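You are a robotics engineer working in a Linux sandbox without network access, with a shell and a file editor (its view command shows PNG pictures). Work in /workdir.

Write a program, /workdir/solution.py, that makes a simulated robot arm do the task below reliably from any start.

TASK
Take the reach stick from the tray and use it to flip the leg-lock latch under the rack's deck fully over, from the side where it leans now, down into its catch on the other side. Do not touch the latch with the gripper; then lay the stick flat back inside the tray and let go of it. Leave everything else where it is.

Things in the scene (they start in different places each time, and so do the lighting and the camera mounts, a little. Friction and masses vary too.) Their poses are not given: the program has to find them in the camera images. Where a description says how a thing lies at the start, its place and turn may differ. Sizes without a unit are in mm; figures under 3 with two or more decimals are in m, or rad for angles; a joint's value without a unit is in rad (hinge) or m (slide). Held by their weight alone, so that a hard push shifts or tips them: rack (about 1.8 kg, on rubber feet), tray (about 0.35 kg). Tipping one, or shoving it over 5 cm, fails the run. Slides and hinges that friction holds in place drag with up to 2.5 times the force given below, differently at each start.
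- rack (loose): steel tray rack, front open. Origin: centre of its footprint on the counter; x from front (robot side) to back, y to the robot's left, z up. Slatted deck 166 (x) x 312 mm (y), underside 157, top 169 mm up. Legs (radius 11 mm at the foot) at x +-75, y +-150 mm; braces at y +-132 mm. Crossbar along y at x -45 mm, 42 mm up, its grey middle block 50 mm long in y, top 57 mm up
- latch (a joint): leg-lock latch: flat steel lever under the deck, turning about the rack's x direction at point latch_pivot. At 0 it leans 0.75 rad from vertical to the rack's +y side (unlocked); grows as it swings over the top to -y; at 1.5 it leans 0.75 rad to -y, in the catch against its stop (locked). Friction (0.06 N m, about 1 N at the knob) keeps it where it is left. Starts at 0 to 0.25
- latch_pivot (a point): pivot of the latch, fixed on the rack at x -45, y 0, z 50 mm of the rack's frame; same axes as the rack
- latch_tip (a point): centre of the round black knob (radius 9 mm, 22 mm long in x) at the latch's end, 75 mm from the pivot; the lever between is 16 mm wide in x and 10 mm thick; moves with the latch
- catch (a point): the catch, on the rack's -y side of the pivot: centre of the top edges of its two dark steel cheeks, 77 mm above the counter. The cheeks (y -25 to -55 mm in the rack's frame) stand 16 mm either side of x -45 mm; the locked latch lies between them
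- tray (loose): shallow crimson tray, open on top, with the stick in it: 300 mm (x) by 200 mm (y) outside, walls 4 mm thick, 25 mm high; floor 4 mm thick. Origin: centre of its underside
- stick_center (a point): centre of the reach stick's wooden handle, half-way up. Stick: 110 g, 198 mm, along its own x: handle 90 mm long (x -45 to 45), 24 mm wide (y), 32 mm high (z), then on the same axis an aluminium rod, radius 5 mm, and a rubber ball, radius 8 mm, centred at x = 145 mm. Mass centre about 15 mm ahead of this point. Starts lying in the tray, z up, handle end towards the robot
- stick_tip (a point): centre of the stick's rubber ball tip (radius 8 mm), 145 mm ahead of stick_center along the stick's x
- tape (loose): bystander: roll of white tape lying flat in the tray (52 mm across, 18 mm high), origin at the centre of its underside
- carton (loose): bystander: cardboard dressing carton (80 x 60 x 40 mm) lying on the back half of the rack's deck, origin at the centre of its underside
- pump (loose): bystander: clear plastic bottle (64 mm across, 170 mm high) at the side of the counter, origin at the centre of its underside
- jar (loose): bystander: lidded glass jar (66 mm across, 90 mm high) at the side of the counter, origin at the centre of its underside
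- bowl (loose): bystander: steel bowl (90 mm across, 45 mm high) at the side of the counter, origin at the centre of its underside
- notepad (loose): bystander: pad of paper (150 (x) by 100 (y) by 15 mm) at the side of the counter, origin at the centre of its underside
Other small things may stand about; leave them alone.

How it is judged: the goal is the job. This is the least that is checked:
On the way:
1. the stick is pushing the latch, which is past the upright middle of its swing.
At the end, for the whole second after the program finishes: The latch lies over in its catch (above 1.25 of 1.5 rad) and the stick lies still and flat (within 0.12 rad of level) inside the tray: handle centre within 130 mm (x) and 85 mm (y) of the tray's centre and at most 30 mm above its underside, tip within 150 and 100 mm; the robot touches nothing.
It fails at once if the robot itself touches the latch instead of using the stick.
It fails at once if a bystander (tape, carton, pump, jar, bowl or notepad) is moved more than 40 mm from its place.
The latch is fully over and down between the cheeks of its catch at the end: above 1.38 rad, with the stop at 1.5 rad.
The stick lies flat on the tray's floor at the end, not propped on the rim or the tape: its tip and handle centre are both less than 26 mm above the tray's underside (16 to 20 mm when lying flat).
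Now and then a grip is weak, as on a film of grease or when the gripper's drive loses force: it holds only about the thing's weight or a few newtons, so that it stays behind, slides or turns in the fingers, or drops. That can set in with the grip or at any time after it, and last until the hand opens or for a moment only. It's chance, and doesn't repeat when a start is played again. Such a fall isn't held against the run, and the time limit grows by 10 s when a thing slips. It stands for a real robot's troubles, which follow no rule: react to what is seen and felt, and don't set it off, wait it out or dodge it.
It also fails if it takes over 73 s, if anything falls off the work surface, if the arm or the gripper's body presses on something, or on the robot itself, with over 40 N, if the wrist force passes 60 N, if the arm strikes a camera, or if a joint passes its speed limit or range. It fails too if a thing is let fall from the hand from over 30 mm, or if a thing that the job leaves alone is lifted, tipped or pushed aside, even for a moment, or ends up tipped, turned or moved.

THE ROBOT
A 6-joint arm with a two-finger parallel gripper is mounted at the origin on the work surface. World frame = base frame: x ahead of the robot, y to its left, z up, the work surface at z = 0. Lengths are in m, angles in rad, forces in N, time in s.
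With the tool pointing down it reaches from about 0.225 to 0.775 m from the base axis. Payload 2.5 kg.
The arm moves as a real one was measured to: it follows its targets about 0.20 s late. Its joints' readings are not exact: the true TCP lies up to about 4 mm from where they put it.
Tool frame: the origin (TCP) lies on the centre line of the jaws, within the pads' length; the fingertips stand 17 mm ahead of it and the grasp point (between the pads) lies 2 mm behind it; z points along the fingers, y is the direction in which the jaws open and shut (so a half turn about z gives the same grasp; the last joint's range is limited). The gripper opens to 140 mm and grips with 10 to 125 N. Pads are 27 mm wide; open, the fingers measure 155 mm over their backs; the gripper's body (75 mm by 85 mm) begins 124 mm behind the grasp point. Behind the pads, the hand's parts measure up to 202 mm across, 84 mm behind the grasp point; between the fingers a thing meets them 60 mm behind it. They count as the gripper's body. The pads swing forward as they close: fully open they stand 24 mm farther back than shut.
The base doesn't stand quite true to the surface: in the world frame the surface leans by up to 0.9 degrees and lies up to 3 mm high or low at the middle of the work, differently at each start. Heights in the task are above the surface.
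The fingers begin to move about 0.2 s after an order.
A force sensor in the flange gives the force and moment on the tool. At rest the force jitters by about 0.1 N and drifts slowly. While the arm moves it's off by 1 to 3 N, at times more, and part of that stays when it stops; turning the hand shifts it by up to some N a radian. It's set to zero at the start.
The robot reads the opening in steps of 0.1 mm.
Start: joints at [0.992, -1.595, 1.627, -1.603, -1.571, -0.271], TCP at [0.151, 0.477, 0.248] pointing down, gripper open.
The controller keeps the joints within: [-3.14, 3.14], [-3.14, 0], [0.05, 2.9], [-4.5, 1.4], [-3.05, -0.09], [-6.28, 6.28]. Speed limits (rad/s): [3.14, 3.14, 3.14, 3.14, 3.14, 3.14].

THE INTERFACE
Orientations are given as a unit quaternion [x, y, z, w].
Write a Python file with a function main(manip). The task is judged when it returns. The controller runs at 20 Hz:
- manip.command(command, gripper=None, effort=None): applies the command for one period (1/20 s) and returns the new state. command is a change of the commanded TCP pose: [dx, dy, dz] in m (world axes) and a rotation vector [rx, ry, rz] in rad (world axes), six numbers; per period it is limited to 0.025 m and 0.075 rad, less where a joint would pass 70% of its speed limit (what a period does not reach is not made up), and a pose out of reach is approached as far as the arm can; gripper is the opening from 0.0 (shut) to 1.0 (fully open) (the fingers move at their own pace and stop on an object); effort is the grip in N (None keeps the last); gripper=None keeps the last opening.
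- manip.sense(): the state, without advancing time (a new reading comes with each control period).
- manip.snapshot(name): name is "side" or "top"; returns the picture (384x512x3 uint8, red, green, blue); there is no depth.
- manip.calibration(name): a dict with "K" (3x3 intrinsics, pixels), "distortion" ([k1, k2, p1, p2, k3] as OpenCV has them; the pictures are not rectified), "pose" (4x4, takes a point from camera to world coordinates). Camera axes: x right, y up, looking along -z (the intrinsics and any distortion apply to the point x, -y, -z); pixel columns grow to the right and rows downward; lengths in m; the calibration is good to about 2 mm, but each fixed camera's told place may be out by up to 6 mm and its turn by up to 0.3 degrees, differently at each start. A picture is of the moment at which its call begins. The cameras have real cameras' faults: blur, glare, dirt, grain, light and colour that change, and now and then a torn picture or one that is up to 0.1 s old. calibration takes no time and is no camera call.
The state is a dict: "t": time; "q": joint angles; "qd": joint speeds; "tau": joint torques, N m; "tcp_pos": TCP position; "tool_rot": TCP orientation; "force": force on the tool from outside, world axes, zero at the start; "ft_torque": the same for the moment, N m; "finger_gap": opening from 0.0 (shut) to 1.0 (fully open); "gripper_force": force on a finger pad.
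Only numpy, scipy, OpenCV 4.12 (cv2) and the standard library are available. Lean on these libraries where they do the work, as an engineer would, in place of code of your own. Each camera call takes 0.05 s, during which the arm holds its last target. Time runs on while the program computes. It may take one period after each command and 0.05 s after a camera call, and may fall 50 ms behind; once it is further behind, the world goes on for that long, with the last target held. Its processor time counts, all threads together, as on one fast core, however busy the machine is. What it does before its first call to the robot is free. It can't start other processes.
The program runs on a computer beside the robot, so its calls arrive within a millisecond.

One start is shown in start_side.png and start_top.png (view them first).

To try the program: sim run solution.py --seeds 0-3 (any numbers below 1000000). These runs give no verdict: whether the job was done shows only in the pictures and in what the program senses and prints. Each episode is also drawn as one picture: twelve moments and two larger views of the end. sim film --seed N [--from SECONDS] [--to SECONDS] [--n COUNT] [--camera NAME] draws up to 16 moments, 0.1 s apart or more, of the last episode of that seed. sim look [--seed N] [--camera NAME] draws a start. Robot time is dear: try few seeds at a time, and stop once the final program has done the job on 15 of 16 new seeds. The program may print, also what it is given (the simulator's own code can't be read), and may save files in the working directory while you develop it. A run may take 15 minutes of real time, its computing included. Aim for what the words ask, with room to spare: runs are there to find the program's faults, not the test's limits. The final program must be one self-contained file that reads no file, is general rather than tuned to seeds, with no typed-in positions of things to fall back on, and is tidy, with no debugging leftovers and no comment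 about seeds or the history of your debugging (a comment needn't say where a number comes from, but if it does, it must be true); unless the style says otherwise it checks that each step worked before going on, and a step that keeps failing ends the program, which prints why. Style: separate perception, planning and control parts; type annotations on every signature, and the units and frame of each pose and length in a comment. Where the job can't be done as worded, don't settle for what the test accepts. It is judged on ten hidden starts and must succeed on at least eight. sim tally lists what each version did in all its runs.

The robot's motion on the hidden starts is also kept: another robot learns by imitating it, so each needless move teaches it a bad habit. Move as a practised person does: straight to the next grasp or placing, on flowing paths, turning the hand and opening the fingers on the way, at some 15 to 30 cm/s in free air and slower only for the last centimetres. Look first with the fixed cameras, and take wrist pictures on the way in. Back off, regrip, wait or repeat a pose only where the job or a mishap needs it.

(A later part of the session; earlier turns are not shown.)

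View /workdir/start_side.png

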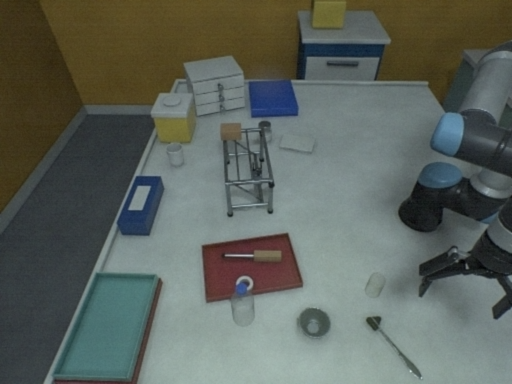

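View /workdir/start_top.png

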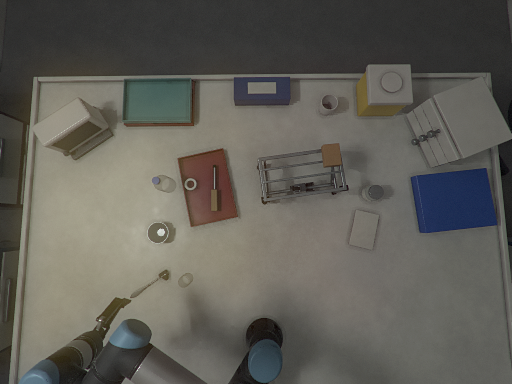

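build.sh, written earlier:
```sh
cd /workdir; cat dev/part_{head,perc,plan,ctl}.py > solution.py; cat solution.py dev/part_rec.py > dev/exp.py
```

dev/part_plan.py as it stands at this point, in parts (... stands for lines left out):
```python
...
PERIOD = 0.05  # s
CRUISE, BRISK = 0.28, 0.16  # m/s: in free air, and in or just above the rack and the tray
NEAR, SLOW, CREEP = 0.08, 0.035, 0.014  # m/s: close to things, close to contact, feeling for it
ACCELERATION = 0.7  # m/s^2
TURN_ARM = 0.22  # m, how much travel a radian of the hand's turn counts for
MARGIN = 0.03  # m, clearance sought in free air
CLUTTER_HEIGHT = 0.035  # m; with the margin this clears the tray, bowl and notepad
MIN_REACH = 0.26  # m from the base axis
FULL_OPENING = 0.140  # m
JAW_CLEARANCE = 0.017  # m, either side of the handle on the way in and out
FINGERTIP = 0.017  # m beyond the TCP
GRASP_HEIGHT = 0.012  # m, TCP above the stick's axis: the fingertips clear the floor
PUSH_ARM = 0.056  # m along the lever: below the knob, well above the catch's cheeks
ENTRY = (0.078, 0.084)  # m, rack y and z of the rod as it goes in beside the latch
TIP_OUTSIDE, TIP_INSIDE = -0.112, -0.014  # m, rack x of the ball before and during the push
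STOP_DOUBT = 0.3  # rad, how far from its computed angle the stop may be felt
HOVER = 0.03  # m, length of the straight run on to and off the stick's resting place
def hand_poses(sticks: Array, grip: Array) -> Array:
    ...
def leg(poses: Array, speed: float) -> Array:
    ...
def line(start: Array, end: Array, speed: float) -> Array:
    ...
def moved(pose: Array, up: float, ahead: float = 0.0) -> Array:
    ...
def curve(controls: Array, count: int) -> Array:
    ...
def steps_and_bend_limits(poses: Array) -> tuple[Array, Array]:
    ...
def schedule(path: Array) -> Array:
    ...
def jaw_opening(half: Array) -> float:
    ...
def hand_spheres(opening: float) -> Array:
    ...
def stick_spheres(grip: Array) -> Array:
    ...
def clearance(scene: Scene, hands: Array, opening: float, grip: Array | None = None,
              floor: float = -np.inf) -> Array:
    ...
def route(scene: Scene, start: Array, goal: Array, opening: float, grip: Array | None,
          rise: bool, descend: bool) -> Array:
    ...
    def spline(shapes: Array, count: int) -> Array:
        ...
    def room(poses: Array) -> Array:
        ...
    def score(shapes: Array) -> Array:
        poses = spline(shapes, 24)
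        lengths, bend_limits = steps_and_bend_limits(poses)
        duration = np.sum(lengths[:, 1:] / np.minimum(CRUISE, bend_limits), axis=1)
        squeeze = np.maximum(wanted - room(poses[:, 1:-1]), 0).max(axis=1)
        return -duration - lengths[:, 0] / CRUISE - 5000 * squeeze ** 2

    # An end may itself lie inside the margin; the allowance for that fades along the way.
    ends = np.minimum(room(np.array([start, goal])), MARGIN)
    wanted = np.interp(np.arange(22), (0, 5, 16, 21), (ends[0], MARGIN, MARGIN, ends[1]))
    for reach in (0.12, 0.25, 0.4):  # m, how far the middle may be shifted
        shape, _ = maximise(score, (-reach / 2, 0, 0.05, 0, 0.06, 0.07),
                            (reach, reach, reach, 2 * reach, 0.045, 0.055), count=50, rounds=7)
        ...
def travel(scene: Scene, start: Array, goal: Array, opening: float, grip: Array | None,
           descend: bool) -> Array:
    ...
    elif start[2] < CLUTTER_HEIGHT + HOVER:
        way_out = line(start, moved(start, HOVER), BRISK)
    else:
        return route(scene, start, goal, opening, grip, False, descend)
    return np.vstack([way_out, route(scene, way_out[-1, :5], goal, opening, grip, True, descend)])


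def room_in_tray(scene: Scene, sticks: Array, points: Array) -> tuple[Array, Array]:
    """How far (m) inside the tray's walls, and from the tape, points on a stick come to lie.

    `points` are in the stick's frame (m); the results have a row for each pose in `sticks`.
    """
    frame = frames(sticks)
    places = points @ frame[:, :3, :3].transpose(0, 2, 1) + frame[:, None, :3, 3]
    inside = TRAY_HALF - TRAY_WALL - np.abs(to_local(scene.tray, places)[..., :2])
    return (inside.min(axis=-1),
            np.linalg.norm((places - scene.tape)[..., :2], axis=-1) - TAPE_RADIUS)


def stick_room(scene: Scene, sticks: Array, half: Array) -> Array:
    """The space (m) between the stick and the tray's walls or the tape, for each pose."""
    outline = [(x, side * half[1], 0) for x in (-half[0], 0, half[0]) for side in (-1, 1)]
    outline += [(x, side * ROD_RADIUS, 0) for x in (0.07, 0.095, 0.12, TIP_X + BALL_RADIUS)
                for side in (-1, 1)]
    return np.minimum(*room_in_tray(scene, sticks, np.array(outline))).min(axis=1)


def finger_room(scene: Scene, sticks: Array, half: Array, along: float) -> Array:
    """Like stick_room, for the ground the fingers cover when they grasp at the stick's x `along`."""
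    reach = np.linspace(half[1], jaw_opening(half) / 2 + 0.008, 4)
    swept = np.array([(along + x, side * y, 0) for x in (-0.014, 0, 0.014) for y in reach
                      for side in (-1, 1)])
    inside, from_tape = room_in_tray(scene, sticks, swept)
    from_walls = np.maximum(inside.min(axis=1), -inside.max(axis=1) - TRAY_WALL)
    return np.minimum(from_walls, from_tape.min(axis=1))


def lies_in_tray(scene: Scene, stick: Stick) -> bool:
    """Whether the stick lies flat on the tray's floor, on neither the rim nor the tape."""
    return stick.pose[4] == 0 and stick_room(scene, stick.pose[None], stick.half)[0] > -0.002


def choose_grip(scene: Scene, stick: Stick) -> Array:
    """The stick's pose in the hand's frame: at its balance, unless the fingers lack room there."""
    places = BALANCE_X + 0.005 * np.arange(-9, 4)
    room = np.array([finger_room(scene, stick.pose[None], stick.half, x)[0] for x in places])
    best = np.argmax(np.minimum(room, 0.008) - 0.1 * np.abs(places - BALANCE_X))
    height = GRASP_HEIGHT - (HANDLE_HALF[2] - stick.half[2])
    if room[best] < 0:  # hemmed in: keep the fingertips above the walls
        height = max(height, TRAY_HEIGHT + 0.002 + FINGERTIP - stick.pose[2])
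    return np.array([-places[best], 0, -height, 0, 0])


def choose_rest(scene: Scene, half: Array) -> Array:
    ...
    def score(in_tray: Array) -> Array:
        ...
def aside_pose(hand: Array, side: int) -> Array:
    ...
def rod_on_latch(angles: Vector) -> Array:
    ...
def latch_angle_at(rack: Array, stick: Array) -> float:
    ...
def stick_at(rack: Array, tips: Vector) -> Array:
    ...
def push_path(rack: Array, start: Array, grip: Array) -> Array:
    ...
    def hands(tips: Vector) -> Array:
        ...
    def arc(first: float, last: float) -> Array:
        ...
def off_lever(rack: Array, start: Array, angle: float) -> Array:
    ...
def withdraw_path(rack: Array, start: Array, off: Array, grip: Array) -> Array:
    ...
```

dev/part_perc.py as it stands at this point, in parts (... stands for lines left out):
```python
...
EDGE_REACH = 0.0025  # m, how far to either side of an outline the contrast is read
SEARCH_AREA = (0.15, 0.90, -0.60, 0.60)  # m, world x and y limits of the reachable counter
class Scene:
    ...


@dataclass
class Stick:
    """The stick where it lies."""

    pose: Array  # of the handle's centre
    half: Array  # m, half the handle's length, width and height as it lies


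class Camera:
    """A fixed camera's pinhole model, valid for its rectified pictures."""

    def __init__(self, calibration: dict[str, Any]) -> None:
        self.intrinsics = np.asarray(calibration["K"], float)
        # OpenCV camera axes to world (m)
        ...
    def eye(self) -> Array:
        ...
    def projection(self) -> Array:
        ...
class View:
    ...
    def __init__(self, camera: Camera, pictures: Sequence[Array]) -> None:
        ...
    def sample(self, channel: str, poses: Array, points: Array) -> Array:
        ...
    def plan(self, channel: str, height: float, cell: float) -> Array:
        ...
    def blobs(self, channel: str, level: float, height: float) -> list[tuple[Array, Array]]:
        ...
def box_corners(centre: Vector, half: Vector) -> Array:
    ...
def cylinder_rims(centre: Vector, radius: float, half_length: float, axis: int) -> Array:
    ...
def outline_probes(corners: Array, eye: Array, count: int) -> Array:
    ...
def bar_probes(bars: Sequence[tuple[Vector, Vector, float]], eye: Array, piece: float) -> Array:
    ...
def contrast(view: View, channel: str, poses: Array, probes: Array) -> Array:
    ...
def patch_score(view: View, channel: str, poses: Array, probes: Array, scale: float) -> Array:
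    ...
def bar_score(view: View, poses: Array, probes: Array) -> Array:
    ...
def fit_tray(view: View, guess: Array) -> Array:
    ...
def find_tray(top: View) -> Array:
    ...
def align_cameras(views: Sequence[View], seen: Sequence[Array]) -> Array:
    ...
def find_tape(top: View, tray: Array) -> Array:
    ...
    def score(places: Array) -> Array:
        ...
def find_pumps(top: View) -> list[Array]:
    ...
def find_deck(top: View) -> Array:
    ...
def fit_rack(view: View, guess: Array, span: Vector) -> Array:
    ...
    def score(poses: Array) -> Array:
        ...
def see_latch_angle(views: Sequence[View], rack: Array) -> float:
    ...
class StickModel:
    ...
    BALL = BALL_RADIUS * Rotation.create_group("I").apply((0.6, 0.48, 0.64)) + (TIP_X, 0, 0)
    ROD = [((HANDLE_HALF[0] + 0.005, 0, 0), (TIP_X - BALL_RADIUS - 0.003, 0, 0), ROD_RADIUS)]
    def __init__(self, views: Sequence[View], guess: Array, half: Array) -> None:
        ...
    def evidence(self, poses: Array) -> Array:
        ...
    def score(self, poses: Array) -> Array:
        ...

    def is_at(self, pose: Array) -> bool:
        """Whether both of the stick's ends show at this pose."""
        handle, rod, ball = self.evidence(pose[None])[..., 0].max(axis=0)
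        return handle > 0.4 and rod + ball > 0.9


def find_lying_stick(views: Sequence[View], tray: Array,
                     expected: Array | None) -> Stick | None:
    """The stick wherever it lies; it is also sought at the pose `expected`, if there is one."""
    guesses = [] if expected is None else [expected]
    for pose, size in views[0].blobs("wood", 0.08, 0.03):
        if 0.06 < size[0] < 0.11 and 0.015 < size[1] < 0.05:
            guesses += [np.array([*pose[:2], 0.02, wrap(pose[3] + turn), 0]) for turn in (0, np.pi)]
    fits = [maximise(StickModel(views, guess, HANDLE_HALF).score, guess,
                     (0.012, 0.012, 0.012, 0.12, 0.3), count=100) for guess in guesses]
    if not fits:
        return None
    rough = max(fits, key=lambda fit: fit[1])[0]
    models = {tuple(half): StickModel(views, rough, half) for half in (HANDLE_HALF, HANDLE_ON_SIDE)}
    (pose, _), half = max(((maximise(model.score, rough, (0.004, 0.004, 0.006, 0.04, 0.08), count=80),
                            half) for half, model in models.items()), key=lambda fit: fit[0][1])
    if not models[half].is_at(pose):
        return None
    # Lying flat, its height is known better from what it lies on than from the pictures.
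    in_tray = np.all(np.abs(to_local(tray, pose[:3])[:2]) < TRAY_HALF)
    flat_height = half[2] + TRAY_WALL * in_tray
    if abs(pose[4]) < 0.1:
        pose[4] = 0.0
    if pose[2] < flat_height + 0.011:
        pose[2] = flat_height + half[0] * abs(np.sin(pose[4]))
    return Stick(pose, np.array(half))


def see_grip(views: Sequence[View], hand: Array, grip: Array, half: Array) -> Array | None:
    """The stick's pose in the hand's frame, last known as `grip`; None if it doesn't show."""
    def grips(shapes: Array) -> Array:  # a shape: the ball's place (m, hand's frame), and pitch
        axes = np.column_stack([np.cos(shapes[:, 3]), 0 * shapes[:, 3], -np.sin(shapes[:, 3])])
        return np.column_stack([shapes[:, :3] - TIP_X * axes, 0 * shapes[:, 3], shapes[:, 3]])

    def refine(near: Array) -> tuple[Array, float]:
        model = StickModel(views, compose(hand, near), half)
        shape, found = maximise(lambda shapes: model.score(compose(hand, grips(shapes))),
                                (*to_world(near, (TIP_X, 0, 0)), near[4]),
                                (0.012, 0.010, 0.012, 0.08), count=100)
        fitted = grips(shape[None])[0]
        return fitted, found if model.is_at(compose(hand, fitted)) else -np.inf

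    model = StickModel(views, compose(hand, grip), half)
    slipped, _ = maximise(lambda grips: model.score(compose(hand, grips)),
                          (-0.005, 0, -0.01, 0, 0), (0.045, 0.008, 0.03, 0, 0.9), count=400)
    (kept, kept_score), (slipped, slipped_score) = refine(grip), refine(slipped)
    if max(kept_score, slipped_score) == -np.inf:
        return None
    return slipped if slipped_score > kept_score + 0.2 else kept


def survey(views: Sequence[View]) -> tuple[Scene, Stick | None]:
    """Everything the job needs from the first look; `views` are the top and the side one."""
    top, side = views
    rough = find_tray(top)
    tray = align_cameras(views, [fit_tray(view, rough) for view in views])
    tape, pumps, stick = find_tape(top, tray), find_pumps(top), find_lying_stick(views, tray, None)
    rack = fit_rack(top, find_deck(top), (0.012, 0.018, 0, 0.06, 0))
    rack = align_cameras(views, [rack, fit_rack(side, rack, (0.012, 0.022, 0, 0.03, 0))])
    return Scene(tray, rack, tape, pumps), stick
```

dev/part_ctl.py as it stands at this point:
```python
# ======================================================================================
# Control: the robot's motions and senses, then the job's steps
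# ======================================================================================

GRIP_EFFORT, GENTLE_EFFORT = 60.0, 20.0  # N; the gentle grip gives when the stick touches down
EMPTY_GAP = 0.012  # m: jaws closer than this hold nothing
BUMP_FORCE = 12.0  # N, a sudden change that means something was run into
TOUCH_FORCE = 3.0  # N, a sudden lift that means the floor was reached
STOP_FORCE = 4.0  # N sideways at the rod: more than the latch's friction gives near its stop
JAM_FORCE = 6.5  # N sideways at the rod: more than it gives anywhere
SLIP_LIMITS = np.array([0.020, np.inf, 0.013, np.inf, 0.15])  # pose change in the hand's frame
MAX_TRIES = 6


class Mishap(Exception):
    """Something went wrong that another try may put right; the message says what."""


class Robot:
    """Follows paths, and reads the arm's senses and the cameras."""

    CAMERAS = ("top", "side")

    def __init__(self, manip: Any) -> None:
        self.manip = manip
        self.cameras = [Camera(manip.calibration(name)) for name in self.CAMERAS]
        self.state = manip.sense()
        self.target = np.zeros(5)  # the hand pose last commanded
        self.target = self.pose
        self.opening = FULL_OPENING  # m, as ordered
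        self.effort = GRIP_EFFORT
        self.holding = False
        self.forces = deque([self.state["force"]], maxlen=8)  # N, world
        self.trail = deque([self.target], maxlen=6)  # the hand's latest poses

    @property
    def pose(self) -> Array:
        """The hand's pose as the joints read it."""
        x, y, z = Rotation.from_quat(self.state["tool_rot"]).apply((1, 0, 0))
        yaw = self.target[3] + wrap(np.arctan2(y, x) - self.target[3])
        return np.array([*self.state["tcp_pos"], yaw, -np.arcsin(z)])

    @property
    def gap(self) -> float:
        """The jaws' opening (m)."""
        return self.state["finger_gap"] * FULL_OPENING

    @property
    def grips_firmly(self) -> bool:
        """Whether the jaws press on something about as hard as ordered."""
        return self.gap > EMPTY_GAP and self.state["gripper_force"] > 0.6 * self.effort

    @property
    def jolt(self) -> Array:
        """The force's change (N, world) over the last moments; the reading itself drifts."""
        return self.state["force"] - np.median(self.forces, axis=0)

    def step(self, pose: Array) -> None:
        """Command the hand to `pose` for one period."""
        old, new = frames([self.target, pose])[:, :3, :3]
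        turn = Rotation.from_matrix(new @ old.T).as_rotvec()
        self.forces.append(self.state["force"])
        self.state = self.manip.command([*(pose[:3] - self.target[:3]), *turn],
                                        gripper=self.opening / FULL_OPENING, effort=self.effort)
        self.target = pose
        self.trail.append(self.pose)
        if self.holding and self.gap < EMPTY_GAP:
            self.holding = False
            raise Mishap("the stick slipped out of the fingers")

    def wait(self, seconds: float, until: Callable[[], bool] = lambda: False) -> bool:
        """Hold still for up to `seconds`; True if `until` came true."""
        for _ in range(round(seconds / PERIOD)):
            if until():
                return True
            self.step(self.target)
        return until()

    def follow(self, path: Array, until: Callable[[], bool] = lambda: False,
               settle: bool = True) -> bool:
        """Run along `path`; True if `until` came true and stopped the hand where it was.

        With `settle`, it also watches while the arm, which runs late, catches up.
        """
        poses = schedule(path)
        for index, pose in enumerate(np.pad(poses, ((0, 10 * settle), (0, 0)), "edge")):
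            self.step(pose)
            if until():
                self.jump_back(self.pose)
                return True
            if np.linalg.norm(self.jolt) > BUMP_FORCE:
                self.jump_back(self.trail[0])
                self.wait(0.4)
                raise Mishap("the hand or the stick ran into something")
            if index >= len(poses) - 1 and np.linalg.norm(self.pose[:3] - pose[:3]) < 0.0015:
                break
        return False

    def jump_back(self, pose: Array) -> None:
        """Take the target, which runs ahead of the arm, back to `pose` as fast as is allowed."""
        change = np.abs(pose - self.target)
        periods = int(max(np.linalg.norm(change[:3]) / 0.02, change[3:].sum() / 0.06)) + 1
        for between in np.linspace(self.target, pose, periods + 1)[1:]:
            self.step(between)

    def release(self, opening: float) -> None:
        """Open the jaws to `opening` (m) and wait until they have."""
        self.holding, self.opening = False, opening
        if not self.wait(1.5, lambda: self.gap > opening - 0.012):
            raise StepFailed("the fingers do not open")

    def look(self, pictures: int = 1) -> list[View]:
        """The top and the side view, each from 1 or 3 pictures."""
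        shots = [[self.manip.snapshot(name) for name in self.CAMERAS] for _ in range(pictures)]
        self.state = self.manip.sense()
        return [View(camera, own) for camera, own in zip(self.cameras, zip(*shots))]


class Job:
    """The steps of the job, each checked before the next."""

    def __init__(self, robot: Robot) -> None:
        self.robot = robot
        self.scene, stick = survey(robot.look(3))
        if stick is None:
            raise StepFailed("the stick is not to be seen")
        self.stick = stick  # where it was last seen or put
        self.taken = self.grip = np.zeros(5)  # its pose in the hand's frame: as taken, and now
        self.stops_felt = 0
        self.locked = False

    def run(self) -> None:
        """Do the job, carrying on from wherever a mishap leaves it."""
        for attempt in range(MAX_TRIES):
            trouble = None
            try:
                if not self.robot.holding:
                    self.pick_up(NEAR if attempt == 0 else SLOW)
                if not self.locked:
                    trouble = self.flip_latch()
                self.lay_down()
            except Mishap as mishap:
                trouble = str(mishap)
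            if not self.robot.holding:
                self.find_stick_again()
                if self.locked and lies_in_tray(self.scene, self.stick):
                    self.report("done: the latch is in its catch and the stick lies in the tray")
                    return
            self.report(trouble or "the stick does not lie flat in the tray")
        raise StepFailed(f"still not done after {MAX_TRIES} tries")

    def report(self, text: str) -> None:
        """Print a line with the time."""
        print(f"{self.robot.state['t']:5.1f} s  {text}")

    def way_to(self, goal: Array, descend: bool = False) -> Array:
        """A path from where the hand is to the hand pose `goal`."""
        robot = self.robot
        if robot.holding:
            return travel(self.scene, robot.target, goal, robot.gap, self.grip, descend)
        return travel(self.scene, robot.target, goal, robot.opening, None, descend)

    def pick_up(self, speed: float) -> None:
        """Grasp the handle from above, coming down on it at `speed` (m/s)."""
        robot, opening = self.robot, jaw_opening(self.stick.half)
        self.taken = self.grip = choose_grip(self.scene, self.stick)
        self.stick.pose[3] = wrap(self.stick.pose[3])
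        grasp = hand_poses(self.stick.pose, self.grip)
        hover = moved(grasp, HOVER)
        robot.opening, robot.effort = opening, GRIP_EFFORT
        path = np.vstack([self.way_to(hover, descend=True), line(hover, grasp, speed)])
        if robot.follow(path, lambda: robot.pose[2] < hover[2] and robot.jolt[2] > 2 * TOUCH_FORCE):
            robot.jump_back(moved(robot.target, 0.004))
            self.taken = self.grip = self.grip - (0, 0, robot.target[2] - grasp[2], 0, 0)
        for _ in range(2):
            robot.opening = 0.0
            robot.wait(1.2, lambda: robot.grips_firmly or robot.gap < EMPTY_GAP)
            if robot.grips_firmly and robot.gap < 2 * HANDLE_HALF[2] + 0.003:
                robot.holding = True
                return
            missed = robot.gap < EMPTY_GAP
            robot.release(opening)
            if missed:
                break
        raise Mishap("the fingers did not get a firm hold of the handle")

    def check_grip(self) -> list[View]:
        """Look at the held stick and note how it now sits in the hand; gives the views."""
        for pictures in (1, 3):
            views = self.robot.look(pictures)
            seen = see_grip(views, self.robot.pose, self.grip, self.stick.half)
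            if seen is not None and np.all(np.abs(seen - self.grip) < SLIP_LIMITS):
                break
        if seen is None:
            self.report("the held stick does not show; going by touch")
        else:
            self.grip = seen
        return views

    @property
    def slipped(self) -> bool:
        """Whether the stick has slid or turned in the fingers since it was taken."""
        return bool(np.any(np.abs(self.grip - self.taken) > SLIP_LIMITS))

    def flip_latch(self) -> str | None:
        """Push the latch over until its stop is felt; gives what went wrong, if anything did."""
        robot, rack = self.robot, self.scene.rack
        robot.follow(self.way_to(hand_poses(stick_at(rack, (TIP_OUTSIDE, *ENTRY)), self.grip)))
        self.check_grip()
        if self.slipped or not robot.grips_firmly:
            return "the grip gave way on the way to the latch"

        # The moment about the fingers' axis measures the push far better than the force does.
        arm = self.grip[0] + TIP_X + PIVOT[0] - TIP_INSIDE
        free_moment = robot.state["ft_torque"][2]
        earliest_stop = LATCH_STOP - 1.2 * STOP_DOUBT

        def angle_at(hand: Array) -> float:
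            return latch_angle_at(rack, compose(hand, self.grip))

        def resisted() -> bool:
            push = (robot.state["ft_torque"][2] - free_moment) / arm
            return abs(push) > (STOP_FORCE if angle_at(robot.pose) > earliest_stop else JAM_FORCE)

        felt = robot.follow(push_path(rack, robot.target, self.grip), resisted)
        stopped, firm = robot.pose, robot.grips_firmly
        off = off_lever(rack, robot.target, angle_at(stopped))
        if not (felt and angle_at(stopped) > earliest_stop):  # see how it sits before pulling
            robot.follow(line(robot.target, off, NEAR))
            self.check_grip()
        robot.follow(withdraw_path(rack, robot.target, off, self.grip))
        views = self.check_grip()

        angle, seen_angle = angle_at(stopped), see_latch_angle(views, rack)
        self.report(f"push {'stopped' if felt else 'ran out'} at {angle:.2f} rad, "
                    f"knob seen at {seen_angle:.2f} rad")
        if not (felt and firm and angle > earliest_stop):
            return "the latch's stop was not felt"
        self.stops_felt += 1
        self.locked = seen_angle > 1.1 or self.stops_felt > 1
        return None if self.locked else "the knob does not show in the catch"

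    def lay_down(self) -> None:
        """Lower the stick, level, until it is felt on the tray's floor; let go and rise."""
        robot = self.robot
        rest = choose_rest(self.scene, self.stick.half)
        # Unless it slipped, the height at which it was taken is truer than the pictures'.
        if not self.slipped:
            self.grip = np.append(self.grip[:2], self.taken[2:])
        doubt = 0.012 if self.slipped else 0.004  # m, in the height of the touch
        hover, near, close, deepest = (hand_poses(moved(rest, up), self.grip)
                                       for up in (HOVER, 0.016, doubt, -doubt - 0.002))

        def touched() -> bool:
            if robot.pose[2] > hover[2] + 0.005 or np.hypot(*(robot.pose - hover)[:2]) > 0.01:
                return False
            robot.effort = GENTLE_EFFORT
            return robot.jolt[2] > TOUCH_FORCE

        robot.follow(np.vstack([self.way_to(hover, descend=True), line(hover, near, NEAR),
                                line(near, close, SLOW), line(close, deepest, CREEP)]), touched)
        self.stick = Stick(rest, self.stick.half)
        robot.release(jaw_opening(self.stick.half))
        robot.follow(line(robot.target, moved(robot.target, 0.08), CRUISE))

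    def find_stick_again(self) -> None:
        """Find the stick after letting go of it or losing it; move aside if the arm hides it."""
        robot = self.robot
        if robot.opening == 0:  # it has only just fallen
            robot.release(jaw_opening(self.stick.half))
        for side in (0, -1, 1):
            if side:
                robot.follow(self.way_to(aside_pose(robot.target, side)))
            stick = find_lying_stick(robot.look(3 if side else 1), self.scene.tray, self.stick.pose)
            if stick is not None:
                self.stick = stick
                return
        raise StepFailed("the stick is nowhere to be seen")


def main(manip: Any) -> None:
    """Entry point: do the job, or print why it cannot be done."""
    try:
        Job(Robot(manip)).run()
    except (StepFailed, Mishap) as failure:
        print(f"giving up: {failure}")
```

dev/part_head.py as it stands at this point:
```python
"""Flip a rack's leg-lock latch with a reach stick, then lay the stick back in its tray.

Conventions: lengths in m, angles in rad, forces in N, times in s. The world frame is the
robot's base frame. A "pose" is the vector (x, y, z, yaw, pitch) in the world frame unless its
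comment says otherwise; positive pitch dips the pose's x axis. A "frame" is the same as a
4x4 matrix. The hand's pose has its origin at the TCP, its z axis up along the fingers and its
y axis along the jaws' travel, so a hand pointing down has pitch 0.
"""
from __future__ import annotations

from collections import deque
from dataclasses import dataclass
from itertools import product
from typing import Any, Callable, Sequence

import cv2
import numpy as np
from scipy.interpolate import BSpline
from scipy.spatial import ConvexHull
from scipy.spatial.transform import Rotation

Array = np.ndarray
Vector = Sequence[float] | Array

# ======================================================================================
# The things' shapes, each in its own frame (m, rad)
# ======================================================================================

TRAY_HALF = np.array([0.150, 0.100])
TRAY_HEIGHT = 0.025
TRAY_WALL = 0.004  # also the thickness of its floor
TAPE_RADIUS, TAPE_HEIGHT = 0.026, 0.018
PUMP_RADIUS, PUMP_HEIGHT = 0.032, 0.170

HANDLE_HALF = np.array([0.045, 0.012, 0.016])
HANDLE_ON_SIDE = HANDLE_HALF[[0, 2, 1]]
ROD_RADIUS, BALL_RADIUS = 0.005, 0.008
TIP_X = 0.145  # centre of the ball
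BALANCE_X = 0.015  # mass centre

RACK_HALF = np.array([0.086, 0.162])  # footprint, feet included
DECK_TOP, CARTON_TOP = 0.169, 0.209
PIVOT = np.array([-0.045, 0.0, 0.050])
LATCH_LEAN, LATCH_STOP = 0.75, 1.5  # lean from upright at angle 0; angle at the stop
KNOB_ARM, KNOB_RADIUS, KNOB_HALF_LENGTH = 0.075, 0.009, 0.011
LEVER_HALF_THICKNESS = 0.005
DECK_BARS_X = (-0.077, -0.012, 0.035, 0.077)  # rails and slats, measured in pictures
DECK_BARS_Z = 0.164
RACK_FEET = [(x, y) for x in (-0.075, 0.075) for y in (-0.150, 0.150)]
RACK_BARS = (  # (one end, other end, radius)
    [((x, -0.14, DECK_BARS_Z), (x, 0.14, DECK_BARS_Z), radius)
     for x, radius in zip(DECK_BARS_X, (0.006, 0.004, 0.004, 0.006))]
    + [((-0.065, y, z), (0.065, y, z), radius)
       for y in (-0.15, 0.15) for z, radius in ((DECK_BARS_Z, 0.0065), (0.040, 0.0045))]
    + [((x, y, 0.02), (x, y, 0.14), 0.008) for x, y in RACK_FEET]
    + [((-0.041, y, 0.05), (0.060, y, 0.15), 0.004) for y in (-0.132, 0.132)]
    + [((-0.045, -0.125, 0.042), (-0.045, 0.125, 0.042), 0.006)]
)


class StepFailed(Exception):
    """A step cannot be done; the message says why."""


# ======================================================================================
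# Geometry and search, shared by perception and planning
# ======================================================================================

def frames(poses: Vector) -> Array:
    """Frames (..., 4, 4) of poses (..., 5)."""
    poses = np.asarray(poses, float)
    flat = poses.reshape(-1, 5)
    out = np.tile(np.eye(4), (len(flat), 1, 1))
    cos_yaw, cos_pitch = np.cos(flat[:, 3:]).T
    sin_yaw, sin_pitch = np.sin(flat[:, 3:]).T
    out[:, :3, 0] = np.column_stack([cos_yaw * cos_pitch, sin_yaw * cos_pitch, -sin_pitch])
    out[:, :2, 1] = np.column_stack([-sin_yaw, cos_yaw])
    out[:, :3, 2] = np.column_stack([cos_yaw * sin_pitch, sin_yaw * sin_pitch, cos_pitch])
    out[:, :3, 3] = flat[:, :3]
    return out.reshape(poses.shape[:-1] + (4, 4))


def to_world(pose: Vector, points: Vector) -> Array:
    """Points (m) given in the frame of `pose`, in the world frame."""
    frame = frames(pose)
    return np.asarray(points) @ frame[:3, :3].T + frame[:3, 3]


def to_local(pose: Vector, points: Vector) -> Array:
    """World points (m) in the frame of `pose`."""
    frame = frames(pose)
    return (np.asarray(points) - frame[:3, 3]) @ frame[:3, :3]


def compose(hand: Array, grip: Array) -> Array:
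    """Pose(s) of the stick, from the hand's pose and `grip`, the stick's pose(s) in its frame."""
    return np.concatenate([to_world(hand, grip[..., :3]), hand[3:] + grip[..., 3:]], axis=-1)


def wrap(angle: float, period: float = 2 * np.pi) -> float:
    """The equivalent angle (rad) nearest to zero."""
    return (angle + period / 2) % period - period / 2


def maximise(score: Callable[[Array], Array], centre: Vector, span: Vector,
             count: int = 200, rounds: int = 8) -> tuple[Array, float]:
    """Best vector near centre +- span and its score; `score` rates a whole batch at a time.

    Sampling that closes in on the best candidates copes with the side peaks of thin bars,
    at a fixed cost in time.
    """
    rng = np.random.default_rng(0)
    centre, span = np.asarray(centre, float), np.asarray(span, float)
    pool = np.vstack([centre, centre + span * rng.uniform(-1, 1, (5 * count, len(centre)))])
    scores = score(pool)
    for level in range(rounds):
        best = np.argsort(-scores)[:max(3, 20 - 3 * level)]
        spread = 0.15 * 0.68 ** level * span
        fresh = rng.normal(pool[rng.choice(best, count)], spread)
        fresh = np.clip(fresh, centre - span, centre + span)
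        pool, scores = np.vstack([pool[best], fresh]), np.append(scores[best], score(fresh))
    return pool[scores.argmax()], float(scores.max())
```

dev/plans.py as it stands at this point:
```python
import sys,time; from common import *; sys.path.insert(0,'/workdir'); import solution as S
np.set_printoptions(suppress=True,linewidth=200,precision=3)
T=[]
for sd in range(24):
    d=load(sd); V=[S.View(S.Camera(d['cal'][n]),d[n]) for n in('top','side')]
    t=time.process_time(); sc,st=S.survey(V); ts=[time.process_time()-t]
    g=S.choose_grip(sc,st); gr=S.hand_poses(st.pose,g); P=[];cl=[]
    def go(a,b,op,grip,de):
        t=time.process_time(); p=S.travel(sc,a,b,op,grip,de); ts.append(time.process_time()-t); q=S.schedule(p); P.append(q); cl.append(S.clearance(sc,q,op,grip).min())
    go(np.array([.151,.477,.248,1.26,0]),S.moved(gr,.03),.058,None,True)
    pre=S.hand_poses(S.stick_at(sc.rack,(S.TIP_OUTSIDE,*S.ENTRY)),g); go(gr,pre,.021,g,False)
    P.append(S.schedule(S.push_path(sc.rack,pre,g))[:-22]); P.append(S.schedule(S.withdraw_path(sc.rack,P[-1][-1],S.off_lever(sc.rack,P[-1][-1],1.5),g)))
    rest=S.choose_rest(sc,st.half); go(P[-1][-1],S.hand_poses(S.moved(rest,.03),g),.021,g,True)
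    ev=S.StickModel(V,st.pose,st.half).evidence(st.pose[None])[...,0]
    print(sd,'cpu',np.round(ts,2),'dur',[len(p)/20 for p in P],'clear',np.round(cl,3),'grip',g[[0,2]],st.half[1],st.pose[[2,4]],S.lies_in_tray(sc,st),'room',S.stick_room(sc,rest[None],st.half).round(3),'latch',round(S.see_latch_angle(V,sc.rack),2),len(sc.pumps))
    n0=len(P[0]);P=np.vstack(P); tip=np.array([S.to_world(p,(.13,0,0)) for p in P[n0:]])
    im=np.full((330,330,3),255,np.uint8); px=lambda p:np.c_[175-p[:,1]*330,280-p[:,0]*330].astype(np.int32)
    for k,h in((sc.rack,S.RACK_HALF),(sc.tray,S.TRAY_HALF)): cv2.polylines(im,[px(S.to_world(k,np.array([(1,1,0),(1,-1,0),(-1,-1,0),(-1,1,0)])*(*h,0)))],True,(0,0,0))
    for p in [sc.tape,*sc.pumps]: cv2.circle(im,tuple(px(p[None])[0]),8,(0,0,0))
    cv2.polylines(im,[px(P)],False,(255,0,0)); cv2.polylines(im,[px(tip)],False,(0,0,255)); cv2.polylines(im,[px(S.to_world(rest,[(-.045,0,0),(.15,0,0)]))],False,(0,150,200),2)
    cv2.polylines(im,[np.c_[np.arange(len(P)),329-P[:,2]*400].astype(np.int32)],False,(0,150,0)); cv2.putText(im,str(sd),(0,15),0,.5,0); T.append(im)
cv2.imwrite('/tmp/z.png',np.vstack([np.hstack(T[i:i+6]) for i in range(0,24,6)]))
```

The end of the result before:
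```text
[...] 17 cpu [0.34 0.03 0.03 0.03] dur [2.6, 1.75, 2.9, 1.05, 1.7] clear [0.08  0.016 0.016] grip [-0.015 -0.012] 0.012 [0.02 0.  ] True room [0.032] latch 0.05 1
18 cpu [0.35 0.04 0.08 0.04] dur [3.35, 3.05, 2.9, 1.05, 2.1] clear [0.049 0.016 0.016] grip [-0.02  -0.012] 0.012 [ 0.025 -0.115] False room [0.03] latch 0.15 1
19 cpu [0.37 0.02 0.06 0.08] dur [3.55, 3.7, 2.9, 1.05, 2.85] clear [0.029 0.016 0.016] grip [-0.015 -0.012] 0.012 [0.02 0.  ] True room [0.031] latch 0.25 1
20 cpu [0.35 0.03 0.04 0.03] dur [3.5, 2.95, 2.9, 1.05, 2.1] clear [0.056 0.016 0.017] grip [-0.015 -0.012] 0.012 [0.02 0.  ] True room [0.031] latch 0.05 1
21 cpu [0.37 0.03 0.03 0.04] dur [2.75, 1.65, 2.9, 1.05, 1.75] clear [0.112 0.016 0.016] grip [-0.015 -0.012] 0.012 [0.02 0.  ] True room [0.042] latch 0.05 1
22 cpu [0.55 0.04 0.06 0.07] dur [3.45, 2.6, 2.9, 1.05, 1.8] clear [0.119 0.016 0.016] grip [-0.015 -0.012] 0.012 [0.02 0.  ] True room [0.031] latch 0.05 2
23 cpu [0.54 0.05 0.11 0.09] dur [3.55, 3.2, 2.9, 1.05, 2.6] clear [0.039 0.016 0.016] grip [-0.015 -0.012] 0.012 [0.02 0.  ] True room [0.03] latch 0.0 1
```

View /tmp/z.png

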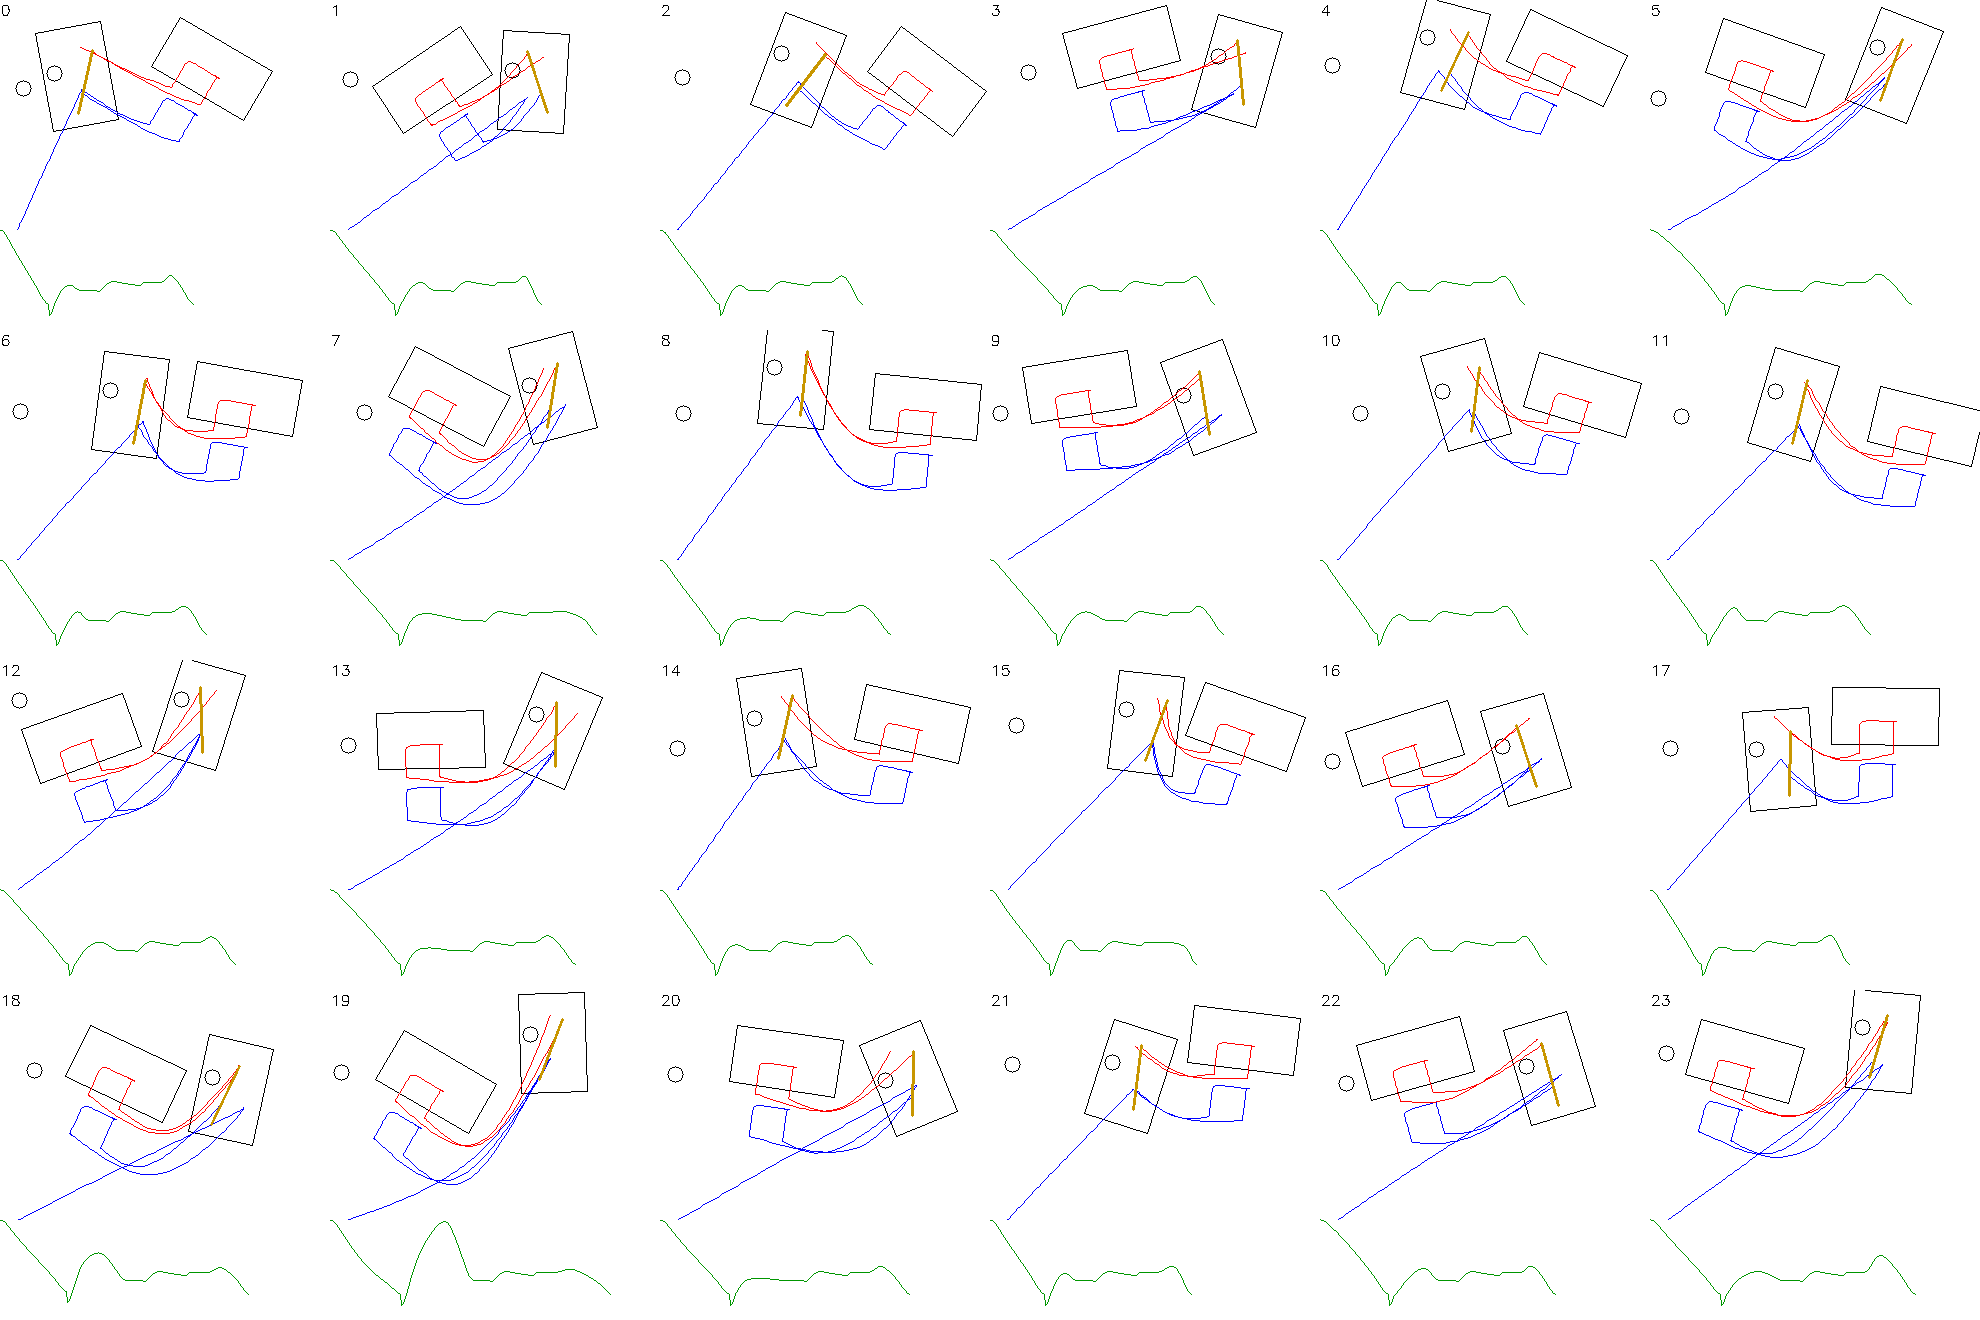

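```bash
cd /workdir; python3 - <<'E'
p=open('dev/part_plan.py').read(); s=open('dev/part_perc.py').read(); c=open('dev/part_ctl.py').read()
a=p.index('def room_in_tray'); b=p.index('def finger_room'); room=p[a:b]; p=p[:a]+p[b:]
a=p.index('def lies_in_tray'); b=p.index('def choose_grip'); p=p[:a]+p[b:]
p=p.replace('''        return -duration - lengths[:, 0] / CRUISE - 5000 * squeeze ** 2''','''        climb = 0 if grip is None else poses[..., 2].max(axis=1)
        return -duration - lengths[:, 0] / CRUISE - 3 * climb - 5000 * squeeze ** 2''')
p=p.replace("(reach, reach, reach, 2 * reach, 0.045, 0.055), count=50, rounds=7)","(reach, reach, reach if grip is None else 0.06, 2 * reach, 0.045, 0.055),\n                            count=60, rounds=7)")
open('dev/part_plan.py','w').write(p)
a=s.index('def find_lying_stick'); b=s.index('def see_grip')
s=s[:a]+room+'''def find_lying_stick(views: Sequence[View], scene: Scene, expected: Array | None) -> Stick | None:
    """The stick wherever it lies; it is also sought at the pose `expected`, if there is one."""
    def fit(guess: Array, half: Array, span: Vector) -> tuple[float, Array, Array]:
        model = StickModel(views, guess, half)
        pose, found = maximise(lambda poses: model.score(poses) - np.abs(poses[:, 4]), guess, span,
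                               count=80)
        return found, pose, half

    guesses = [] if expected is None else [expected]
    for pose, size in views[0].blobs("wood", 0.08, 0.03):
        if 0.06 < size[0] < 0.11 and 0.015 < size[1] < 0.05:
            guesses += [np.array([*pose[:2], 0.02, wrap(pose[3] + turn), 0]) for turn in (0, np.pi)]
    if not guesses:
        return None
    _, rough, _ = max((fit(guess, HANDLE_HALF, (0.012, 0.012, 0.012, 0.12, 0.3))
                       for guess in guesses), key=itemgetter(0))
    _, pose, half = max((fit(rough, half, (0.004, 0.004, 0.006, 0.04, 0.08))
                         for half in (HANDLE_HALF, HANDLE_ON_SIDE)), key=itemgetter(0))
    if not StickModel(views, pose, half).is_at(pose):
        return None
    # What it lies on tells its height and pitch better than the pictures do.
    in_tray = bool(stick_room(scene, pose[None], half)[0] > -0.002 and abs(pose[4]) < 0.2)
    floor = TRAY_WALL * np.all(np.abs(to_local(scene.tray, pose[:3])[:2]) < TRAY_HALF)
    if in_tray or abs(pose[4]) < 0.06:
        pose[4] = 0.0
    lowest = floor + half[2] + half[0] * abs(np.sin(pose[4]))
    if in_tray or pose[2] < lowest + 0.01:
        pose[2] = lowest
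    return Stick(pose, half, in_tray)


'''+s[b:]
s=s.replace("as it lies\n","as it lies\n    in_tray: bool  # flat on the tray's floor, on neither the rim nor the tape\n",1)
a=s.index('def survey')
s=s[:a]+'''def survey(views: Sequence[View]) -> tuple[Scene, Stick]:
    """Everything the job needs from the first look; `views` are the top and the side one."""
    top, side = views
    rough = find_tray(top)
    tray = align_cameras(views, [fit_tray(view, rough) for view in views])
    scene = Scene(tray, find_deck(top), find_tape(top, tray), find_pumps(top))
    stick = find_lying_stick(views, scene, None)
    if stick is None:
        raise StepFailed("the stick is not to be seen")
    rack = fit_rack(top, scene.rack, (0.012, 0.018, 0, 0.06, 0))
    scene.rack = align_cameras(views, [rack, fit_rack(side, rack, (0.012, 0.022, 0, 0.03, 0))])
    return scene, stick


'''
open('dev/part_perc.py','w').write(s)
c=c.replace('''        self.scene, stick = survey(robot.look(3))
        if stick is None:
            raise StepFailed("the stick is not to be seen")
        self.stick = stick  # where it was last seen or put
''','''        self.scene, self.stick = survey(robot.look(3))  # the stick as last seen or put down
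''').replace("lies_in_tray(self.scene, self.stick)","self.stick.in_tray").replace("Stick(rest, self.stick.half)","Stick(rest, self.stick.half, True)").replace("self.scene.tray, self.stick.pose)","self.scene, self.stick.pose)")
open('dev/part_ctl.py','w').write(c)
h=open('dev/part_head.py').read().replace("from typing","from operator import itemgetter\nfrom typing"); open('dev/part_head.py','w').write(h)
E
sed -i 's/S.lies_in_tray(sc,st)/st.in_tray/' dev/plans.py; bash dev/build.sh; cd dev;  OPENBLAS_NUM_THREADS=1 python3 plans.py | sed -n '8p;19,20p;24p'; cd ..; sim run dev/exp.py --seeds 18-21
```

```text
7 cpu [0.33 0.03 0.07 0.07] dur [3.45, 3.45, 2.9, 1.05, 2.5] clear [0.026 0.016 0.016] grip [-0.015 -0.012] 0.012 [0.02 0.  ] True room [0.03] latch 0.0 1
18 cpu [0.31 0.03 0.07 0.04] dur [3.4, 3.05, 2.9, 1.05, 2.15] clear [0.042 0.016 0.016] grip [-0.02  -0.012] 0.012 [0.02 0.  ] True room [0.03] latch 0.15 1
19 cpu [0.36 0.03 0.07 0.07] dur [3.55, 3.55, 2.9, 1.05, 2.85] clear [0.029 0.016 0.016] grip [-0.015 -0.012] 0.012 [0.02 0.  ] True room [0.031] latch 0.25 1
23 cpu [0.28 0.03 0.07 0.03] dur [3.55, 3.2, 2.9, 1.05, 2.5] clear [0.04  0.016 0.001] grip [-0.015 -0.012] 0.012 [0.02 0.  ] True room [0.03] latch 0.0 1
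seed 18: ran (22.77 s, 0.47 s of it while the program computed)
  peaks (forces smoothed over 0.04 s; joint_speed as a share of its limit): {'wrist_N': 24.73, 'joint_speed': 0.38}
  printed:
       grip [-25.   7. -10.   0.  40.]
       grip [-24.   8. -10.   0.  39.]
     13.1 s  push stopped at 1.51 rad, knob seen at 1.50 rad
     17.7 s  the stick does not lie flat in the tray
     21.4 s  done: the latch is in its catch and the stick lies in the tray
    ID 8d68312b
seed 19: ran (20.33 s, 0.48 s of it while the program computed)
  peaks (forces smoothed over 0.04 s; joint_speed as a share of its limit): {'wrist_N': 16.75, 'joint_speed': 0.35}
  printed:
       grip [-20.   4. -10.   0.  44.]
       grip [-20.   6.  -9.   0.  73.]
     13.7 s  push stopped at 1.52 rad, knob seen at 1.35 rad
     19.0 s  done: the latch is in its catch and the stick lies in the tray
    ID 1d4cca56
seed 20: ran (19.37 s, 0.42 s of it while the program computed)
  peaks (forces smoothed over 0.04 s; joint_speed as a share of its limit): {'wrist_N': 18.61, 'joint_speed': 0.33}
  printed:
       grip [ -9.  -3. -13.   0.  31.]
       grip [ -8.  -2. -13.   0.  24.]
     13.4 s  push stopped at 1.60 rad, knob seen at 1.50 rad
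     18.0 s  done: the latch is in its catch and the stick lies in the tray
    ID df72adfa
seed 21: ran (16.84 s, 0.44 s of it while the program computed)
  peaks (forces smoothed over 0.04 s; joint_speed as a share of its limit): {'wrist_N': 18.31, 'joint_speed': 0.19}
  printed:
       grip [-17.   4. -20.  -0.  -3.]
       grip [-15.   3. -18.   0.   6.]
     11.3 s  push stopped at 1.59 rad, knob seen at 1.50 rad
     15.5 s  done: the latch is in its catch and the stick lies in the tray
    ID a19c57d7
seed 18 drawn, picture: /workdir/pics/film_30_18.png
seed 19 drawn, picture: /workdir/pics/film_30_19.png
seed 20 drawn, picture: /workdir/pics/film_30_20.png
seed 21 drawn, picture: /workdir/pics/film_30_21.png
4 run
```

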